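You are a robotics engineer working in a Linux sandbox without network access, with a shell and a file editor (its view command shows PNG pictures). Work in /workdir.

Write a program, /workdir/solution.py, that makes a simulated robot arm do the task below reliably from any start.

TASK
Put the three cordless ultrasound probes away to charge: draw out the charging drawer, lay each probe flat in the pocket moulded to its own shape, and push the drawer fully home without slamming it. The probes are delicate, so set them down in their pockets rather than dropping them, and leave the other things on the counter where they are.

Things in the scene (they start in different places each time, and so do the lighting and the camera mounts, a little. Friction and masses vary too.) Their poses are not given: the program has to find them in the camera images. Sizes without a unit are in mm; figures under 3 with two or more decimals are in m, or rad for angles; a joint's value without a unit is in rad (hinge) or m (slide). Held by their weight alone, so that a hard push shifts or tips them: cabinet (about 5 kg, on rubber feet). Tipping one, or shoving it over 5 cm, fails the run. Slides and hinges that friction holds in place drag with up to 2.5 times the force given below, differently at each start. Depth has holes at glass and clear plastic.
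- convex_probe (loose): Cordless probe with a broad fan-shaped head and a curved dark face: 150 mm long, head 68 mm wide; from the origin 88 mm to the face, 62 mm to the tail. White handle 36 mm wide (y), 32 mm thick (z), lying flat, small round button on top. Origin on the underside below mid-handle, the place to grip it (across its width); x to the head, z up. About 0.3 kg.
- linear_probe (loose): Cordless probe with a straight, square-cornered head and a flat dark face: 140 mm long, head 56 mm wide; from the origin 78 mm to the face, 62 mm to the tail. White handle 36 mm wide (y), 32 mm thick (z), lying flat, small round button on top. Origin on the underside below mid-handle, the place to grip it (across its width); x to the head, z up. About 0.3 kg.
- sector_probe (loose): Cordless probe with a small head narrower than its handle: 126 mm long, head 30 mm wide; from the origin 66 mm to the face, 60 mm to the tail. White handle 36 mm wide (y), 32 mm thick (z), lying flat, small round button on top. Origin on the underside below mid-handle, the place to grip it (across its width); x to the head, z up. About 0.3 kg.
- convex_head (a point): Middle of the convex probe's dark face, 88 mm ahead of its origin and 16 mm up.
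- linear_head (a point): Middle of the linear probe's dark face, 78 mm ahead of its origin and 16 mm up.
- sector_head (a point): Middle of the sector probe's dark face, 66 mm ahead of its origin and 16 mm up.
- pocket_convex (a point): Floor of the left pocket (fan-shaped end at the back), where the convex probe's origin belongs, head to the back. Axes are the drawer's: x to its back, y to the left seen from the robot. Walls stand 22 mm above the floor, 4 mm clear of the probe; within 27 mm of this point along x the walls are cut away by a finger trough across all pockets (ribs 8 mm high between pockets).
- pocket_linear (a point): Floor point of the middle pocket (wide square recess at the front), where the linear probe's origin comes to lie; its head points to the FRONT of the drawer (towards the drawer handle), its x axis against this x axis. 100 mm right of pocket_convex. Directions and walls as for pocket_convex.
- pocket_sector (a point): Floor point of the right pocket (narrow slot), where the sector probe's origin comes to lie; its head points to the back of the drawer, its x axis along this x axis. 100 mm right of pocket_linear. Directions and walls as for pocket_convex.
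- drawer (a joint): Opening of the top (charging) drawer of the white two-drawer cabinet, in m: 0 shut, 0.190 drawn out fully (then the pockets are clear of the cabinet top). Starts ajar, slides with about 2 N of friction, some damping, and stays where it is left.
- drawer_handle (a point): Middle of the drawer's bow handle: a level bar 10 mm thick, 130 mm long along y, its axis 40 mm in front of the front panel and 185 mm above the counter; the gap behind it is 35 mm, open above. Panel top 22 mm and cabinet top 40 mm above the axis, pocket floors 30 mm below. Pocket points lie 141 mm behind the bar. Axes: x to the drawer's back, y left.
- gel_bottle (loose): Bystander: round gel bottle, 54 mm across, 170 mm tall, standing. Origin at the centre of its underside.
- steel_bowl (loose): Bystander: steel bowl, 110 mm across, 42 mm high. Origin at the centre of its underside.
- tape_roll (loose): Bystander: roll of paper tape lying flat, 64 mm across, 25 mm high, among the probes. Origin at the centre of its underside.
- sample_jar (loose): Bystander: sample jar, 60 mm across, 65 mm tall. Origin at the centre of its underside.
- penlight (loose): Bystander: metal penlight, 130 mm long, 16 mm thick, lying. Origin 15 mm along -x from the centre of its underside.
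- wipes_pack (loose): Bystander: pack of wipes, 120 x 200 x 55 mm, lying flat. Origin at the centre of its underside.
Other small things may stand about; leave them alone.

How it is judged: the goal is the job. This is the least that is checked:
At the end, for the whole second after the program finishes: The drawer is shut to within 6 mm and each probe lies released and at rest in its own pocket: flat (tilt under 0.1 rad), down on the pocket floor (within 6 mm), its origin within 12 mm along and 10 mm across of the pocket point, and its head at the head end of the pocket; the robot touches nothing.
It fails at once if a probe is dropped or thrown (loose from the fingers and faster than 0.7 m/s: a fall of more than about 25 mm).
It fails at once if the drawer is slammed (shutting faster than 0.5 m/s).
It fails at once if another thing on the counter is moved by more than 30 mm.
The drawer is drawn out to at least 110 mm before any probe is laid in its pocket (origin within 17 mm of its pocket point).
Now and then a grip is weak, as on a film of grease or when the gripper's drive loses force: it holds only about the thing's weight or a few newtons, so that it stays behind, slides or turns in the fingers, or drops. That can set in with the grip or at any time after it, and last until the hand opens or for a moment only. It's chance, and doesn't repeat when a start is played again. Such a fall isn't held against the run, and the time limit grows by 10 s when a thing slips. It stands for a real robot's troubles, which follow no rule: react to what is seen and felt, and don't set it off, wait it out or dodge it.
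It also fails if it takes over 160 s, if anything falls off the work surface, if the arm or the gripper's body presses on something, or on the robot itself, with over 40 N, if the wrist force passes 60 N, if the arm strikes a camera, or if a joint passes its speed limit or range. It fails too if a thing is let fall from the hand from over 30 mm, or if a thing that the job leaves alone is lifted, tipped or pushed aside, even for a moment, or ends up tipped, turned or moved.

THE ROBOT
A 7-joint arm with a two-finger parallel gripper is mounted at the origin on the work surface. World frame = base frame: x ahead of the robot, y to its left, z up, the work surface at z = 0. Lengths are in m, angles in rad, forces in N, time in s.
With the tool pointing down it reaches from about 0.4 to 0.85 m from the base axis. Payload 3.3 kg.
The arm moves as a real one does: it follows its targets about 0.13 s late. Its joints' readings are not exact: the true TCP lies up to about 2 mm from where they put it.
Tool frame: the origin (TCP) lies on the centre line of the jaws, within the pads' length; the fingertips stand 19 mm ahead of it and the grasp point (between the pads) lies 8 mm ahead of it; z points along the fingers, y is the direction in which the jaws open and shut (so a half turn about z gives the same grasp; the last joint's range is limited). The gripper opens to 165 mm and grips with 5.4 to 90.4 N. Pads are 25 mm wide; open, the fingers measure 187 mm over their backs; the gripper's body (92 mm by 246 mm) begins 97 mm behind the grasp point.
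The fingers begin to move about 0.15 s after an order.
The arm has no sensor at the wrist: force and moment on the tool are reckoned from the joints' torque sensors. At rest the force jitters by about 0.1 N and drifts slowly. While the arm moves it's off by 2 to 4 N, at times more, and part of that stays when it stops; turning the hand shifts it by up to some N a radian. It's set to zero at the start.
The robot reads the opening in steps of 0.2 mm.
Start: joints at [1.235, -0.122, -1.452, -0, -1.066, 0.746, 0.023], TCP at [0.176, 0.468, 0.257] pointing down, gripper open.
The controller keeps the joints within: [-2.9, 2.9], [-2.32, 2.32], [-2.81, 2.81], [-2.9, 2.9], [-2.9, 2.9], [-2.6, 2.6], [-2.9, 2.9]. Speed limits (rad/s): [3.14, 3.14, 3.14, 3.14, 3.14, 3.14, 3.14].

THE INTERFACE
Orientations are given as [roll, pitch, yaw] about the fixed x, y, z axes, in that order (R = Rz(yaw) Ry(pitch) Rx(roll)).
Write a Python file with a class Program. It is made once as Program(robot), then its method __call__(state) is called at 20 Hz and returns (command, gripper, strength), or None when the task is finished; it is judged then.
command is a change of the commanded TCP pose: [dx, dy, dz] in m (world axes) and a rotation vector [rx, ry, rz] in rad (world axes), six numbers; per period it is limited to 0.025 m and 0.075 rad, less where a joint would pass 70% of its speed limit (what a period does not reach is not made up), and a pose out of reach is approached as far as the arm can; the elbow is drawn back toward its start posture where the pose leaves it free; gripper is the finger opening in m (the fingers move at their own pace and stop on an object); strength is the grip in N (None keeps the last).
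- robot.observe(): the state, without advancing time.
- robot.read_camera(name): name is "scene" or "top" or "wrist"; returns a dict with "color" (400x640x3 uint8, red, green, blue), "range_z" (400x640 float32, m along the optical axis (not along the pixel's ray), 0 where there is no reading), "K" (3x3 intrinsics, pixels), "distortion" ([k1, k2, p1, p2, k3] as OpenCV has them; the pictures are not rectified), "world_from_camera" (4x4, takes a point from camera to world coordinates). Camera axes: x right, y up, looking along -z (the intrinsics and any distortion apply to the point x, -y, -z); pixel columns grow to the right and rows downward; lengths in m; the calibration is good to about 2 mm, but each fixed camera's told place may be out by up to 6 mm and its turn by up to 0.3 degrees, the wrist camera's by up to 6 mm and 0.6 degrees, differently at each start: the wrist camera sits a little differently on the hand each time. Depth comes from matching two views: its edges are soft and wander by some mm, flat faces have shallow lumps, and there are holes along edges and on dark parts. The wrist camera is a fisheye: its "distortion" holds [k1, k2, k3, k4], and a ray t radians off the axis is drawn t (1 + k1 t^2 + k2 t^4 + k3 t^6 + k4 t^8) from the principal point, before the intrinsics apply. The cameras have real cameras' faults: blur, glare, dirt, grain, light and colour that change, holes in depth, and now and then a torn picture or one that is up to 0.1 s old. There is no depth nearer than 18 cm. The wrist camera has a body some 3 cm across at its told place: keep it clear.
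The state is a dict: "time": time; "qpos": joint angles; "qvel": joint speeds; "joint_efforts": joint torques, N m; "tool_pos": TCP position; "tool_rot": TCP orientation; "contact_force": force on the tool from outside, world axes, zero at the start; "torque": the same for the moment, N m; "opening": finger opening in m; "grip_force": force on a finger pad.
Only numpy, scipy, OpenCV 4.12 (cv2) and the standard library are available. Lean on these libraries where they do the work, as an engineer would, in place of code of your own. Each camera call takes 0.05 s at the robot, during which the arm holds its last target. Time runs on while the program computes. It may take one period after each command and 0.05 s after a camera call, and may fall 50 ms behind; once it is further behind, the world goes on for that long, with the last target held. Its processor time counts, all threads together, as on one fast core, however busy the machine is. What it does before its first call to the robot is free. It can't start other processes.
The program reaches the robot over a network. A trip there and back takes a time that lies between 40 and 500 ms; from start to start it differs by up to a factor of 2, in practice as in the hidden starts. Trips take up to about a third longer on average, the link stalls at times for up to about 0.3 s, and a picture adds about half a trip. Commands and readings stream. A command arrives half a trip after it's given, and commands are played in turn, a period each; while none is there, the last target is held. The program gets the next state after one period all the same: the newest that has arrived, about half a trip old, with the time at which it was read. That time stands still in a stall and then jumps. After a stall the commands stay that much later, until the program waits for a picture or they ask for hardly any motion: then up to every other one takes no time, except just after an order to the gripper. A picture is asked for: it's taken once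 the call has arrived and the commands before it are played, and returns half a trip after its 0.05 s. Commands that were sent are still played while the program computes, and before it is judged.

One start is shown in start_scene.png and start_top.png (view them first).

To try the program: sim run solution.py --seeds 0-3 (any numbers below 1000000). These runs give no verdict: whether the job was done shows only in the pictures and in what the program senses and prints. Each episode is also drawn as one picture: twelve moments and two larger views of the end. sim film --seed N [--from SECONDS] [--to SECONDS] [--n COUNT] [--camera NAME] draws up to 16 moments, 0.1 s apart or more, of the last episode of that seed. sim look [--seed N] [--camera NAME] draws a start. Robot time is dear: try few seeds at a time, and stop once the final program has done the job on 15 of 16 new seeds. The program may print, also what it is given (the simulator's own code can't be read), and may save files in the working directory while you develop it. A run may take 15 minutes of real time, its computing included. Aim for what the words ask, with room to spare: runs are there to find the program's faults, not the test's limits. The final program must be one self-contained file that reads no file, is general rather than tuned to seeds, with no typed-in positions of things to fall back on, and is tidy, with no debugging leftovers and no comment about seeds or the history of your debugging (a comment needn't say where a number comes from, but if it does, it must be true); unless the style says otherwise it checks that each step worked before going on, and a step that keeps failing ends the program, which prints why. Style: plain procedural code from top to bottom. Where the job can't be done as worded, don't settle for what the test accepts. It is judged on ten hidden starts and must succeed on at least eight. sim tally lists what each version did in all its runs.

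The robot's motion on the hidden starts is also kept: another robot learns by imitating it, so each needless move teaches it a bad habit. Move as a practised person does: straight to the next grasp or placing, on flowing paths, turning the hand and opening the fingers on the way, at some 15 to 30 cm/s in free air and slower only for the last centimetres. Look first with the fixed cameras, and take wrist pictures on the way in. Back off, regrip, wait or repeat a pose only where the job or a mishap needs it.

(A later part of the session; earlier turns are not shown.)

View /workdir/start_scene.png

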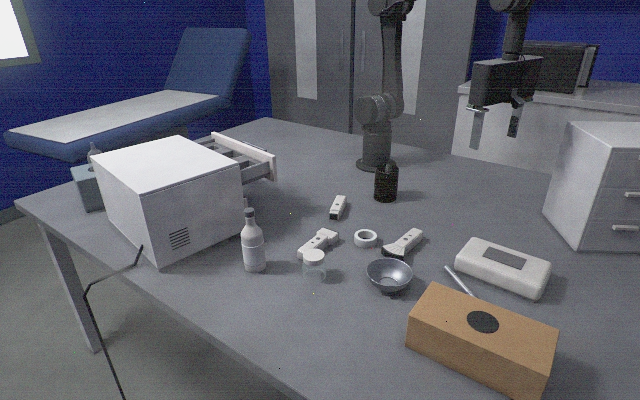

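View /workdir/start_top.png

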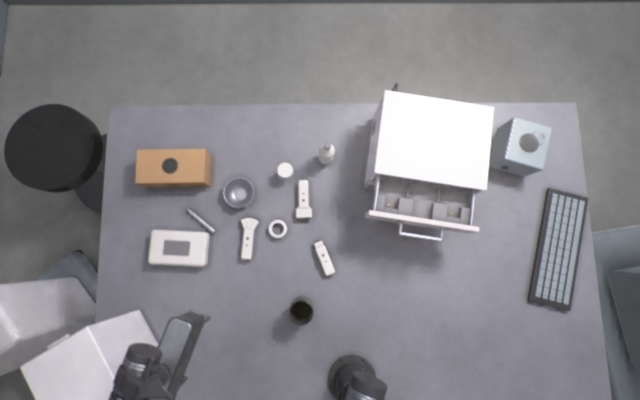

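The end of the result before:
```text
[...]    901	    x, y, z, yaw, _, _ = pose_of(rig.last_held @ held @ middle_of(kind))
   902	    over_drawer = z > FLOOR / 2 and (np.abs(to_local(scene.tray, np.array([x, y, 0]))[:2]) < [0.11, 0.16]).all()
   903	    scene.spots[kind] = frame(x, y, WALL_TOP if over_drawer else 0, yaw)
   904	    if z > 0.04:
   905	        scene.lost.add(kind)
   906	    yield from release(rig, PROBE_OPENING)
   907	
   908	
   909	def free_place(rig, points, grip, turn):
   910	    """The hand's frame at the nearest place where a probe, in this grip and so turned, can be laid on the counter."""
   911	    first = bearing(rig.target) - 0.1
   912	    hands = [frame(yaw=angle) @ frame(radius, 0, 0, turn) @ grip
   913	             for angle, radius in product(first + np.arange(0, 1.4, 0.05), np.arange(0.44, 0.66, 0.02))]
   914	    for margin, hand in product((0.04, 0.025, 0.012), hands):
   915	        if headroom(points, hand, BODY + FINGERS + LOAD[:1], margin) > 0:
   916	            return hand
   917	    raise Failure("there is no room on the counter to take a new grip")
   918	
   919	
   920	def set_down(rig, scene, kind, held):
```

```bash
cd /workdir && cat -n solution.py | sed -n 920,1100p; ls; sim tally | tail -30
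```

```text
   920	def set_down(rig, scene, kind, held):
   921	    """Lay a badly held probe on the counter. If it hangs, the hand sinks in an arc about its low end to swing it flat."""
   922	    points = obstacles(scene, but=kind)
   923	    head_end = np.sign(held[0, 0])
   924	    low_end = -head_end * np.sign(held[2, 0]) if abs(held[2, 0]) > 0.7 else 0
   925	    grip = plain_grip(kind) if low_end else np.linalg.inv(held)
   926	    wrong_way = head_end != np.cos(PROBES[kind].pocket_yaw)
   927	    hand = free_place(rig, points, grip, PROBES[kind].pocket_yaw + wrong_way * np.pi / 2)
   928	    arc = [frame(z=0.07 * np.sin(angle)) @ hand @ frame(low_end * 0.075 * (1 - np.cos(angle)))
   929	           for angle in np.linspace(np.pi / 2, 0, 9)]
   930	    if (yield from travel(rig, route(rig, points, arc[0], BODY + FINGERS + LOAD, rise=0.03), lambda: not holding(rig))):
   931	        yield from hold(rig, 1.0, lambda: arrived(rig, 0.02))
   932	        rig.rest_force = np.array(rig.state["contact_force"])
   933	        yield from lay_down(rig, [(step, SLOW) for step in arc[1:]])
   934	    yield from let_go(rig, scene, kind, np.linalg.inv(grip))
   935	
   936	
   937	def carry(rig, points, goal):
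   938	    """Lift the probe and take it to a goal; returns whether it was held all the way.
   939	
   940	    A grip that is felt to weaken as the lift begins is taken anew.
   941	    """
   942	    start = frame(*rig.target)
   943	
   944	    def failing():
   945	        weak = rig.state["grip_force"] < 0.6 * PROBE_STRENGTH and rig.target[2] < start[2, 3] + 0.025
   946	        return weak or not holding(rig)
   947	
   948	    for _ in range(TRIES):
   949	        if (yield from travel(rig, route(rig, points, goal, BODY + FINGERS + LOAD, rise=0.05), failing)):
   950	            return True
   951	        yield from hold(rig, 1.2, lambda: not holding(rig) or arrived(rig, 0.002))
   952	        if not (holding(rig) and (yield from lay_down(rig, [(start, SLOW)]))):
   953	            break
   954	        print("the grip is weak; taking a new one")
   955	        yield from release(rig, PROBE_OPENING)
   956	        yield from hold(rig, 1.0, lambda: rig.state["opening"] > PROBE_OPENING - 0.01)
   957	        if not (yield from take_hold(rig, [], HANDLE_WIDTH, PROBE_STRENGTH)):
   958	            break
   959	    return False
   960	
   961	
   962	def put_away(rig, scene, kind):
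   963	    """One try at a probe. Returns what went wrong, or None once it is in its pocket."""
   964	    if kind in scene.lost:
   965	        yield from find_lost(rig, scene, kind)
   966	        if kind not in scene.spots:
   967	            print(f"{kind} probe lies in its pocket")
   968	            return None
   969	    kind, place = yield from approach(rig, scene, kind)
   970	    if place is None:
   971	        scene.lost.add(kind)
   972	        return f"the {kind} probe isn't where it was expected"
   973	
   974	    points = obstacles(scene, but=kind)
   975	    hand = clear_grasp(points, scene.tray, place, kind)
   976	    if hand is None:
   977	        scene.spots[kind] = scene.spots.pop(kind)
   978	        return f"there is no room for the hand at the {kind} probe"
   979	    legs = route(rig, points, frame(z=0.04) @ hand, BODY, speed=MEDIUM) + [(frame(z=0.015) @ hand, MEDIUM), (hand, SLOW)]
   980	    if not (yield from take_hold(rig, legs, HANDLE_WIDTH, PROBE_STRENGTH)):
   981	        yield from release(rig, PROBE_OPENING)
   982	        return f"missed the grip on the {kind} probe"
   983	    if rig.state["opening"] < HANDLE_WIDTH - 0.002:
   984	        yield from release(rig, PROBE_OPENING)
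   985	        raise Failure(f"the {kind} probe lies on its side")
   986	    held = np.linalg.inv(hand) @ place
   987	    if rig.state["opening"] < HANDLE_WIDTH + 0.0004:        # the jaws have squared the probe up
   988	        held = frame(z=-PADS_AHEAD, roll=np.arcsin(held[1, 2])) @ frame(z=PADS_AHEAD) @ held
   989	    if not suits_pocket(points, scene.tray, kind, held):
   990	        yield from set_down(rig, scene, kind, held)
   991	        return f"had to move the {kind} probe to get a good grip on it"
   992	
   993	    hover = frame(z=LOOK_AT_POCKET - FLOOR - GRIP_HEIGHT) @ pocket(scene.tray, kind) @ np.linalg.inv(held)
   994	    carried = yield from carry(rig, points, hover)
   995	    if carried:
   996	        scene.tray, view = yield from look_for(rig, "the pockets", lambda view: fit_tray(view, scene.tray))
   997	        check_seats(view, scene)
   998	    if not (carried and holding(rig)):
   999	        yield from let_go(rig, scene, kind, held)
  1000	        return f"the grip on the {kind} probe gave way"
  1001	
  1002	    place = fit_held(view, view.hand @ held, kind)
  1003	    if place is None:
  1004	        yield from set_down(rig, scene, kind, np.linalg.inv(plain_grip(kind)) @ frame(pitch=1.2))
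  1005	        return f"the {kind} probe swung down in the fingers"
  1006	    held = np.linalg.inv(view.hand) @ place
  1007	    if not uncovered(scene, kind):
  1008	        yield from set_down(rig, scene, kind, held)
  1009	        return "the drawer has slid in"
  1010	    if not suits_pocket(obstacles(scene, but=kind), scene.tray, kind, held):
  1011	        yield from set_down(rig, scene, kind, held)
  1012	        return f"the {kind} probe shifted too far in the fingers"
  1013	
  1014	    hand = pocket(scene.tray, kind) @ np.linalg.inv(held)
  1015	    if (yield from lay_down(rig, [(frame(z=0.055) @ hand, MEDIUM), (frame(z=0.028) @ hand, MEDIUM), (hand, CREEP)])):
  1016	        yield from release(rig, PROBE_OPENING)
  1017	        del scene.spots[kind]
  1018	        print(f"{kind} probe laid in its pocket")
  1019	        return None
  1020	    if holding(rig):
  1021	        yield from set_down(rig, scene, kind, held)
  1022	    else:
  1023	        yield from let_go(rig, scene, kind, held)
  1024	    return f"the {kind} probe didn't go into its pocket"
  1025	
  1026	
  1027	# ------------------------------------------------------------------ the job
  1028	
  1029	def job(rig):
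  1030	    rig.target, rig.opening = hand_pose(hand_frame(rig.state)), rig.state["opening"]
  1031	    scene = survey(rig)
  1032	    refine_spots(calibrate_wrist(rig), scene.spots)
  1033	    yield from draw_out(rig, scene)
  1034	    tries = dict.fromkeys(PROBES, 0)
  1035	    while scene.spots:
  1036	        kind = next(iter(scene.spots))
  1037	        tries[kind] += 1
  1038	        if tries[kind] > PROBE_TRIES:
  1039	            raise Failure(f"the {kind} probe is still not in its pocket after {PROBE_TRIES} tries")
  1040	        if not uncovered(scene, kind):
  1041	            yield from draw_out(rig, scene)
  1042	        trouble = yield from put_away(rig, scene, kind)
  1043	        if trouble:
  1044	            print(trouble)
  1045	        if not scene.spots:
  1046	            yield from check_pockets(rig, scene)
  1047	    yield from push_home(rig, scene)
  1048	
  1049	
  1050	class Program:
  1051	    def __init__(self, robot):
  1052	        self.rig = SimpleNamespace(robot=robot, state=None, target=None, opening=None, strength=None,
  1053	                                   rest_force=None, held_width=None, last_held=None, rays={}, mount_error={})
  1054	        self.steps = job(self.rig)
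  1055	
  1056	    def __call__(self, state):
  1057	        rig = self.rig
  1058	        rig.state = state
  1059	        if holding(rig):
  1060	            rig.last_held = hand_frame(state)
  1061	        try:
  1062	            return next(self.steps, None)
  1063	        except Failure as reason:
  1064	            print(f"giving up: {reason}")
  1065	            return None
data
dev
pics
solution.py
start_scene.png
start_top.png
version 1, dev/grab.py: 4 runs, on seeds 0-3; peak wrist force 0 N, highest fall 0 mm, largest shift of a thing to be left alone 0 mm
version 2, dev/ex1.py: 1 runs, on seeds 0; peak wrist force 19 N, highest fall 0 mm, largest shift of a thing to be left alone 0 mm
version 3, dev/grab.py: 12 runs, on seeds 4-15; peak wrist force 0 N, highest fall 0 mm, largest shift of a thing to be left alone 0 mm
version 4, dev/trace.py: 2 runs, on seeds 0-1; peak wrist force 14 N, highest fall 0 mm, largest shift of a thing to be left alone 0 mm
version 5, dev/trace.py: 7 runs, on seeds 2,4-5,7; peak wrist force 21 N, highest fall 0 mm, largest shift of a thing to be left alone 0 mm
version 6, dev/drop.py: 4 runs, on seeds 8-11; peak wrist force 12 N, highest fall 166 mm, largest shift of a thing to be left alone 0 mm
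version 7, dev/trace.py: 8 runs, on seeds 12-19; peak wrist force 13 N, highest fall 0 mm, largest shift of a thing to be left alone 0 mm
version 8, dev/drop.py: 4 runs, on seeds 20-23; peak wrist force 10 N, highest fall 187 mm, largest shift of a thing to be left alone 2 mm
version 9, dev/mishap.py: 3 runs, on seeds 24-26; peak wrist force 60 N, highest fall 71 mm, largest shift of a thing to be left alone 0 mm
version 10, dev/mishap.py: 3 runs, on seeds 24,27-28; peak wrist force 37 N, highest fall 66 mm, largest shift of a thing to be left alone 0 mm
The program as it stands hasn't run.
```

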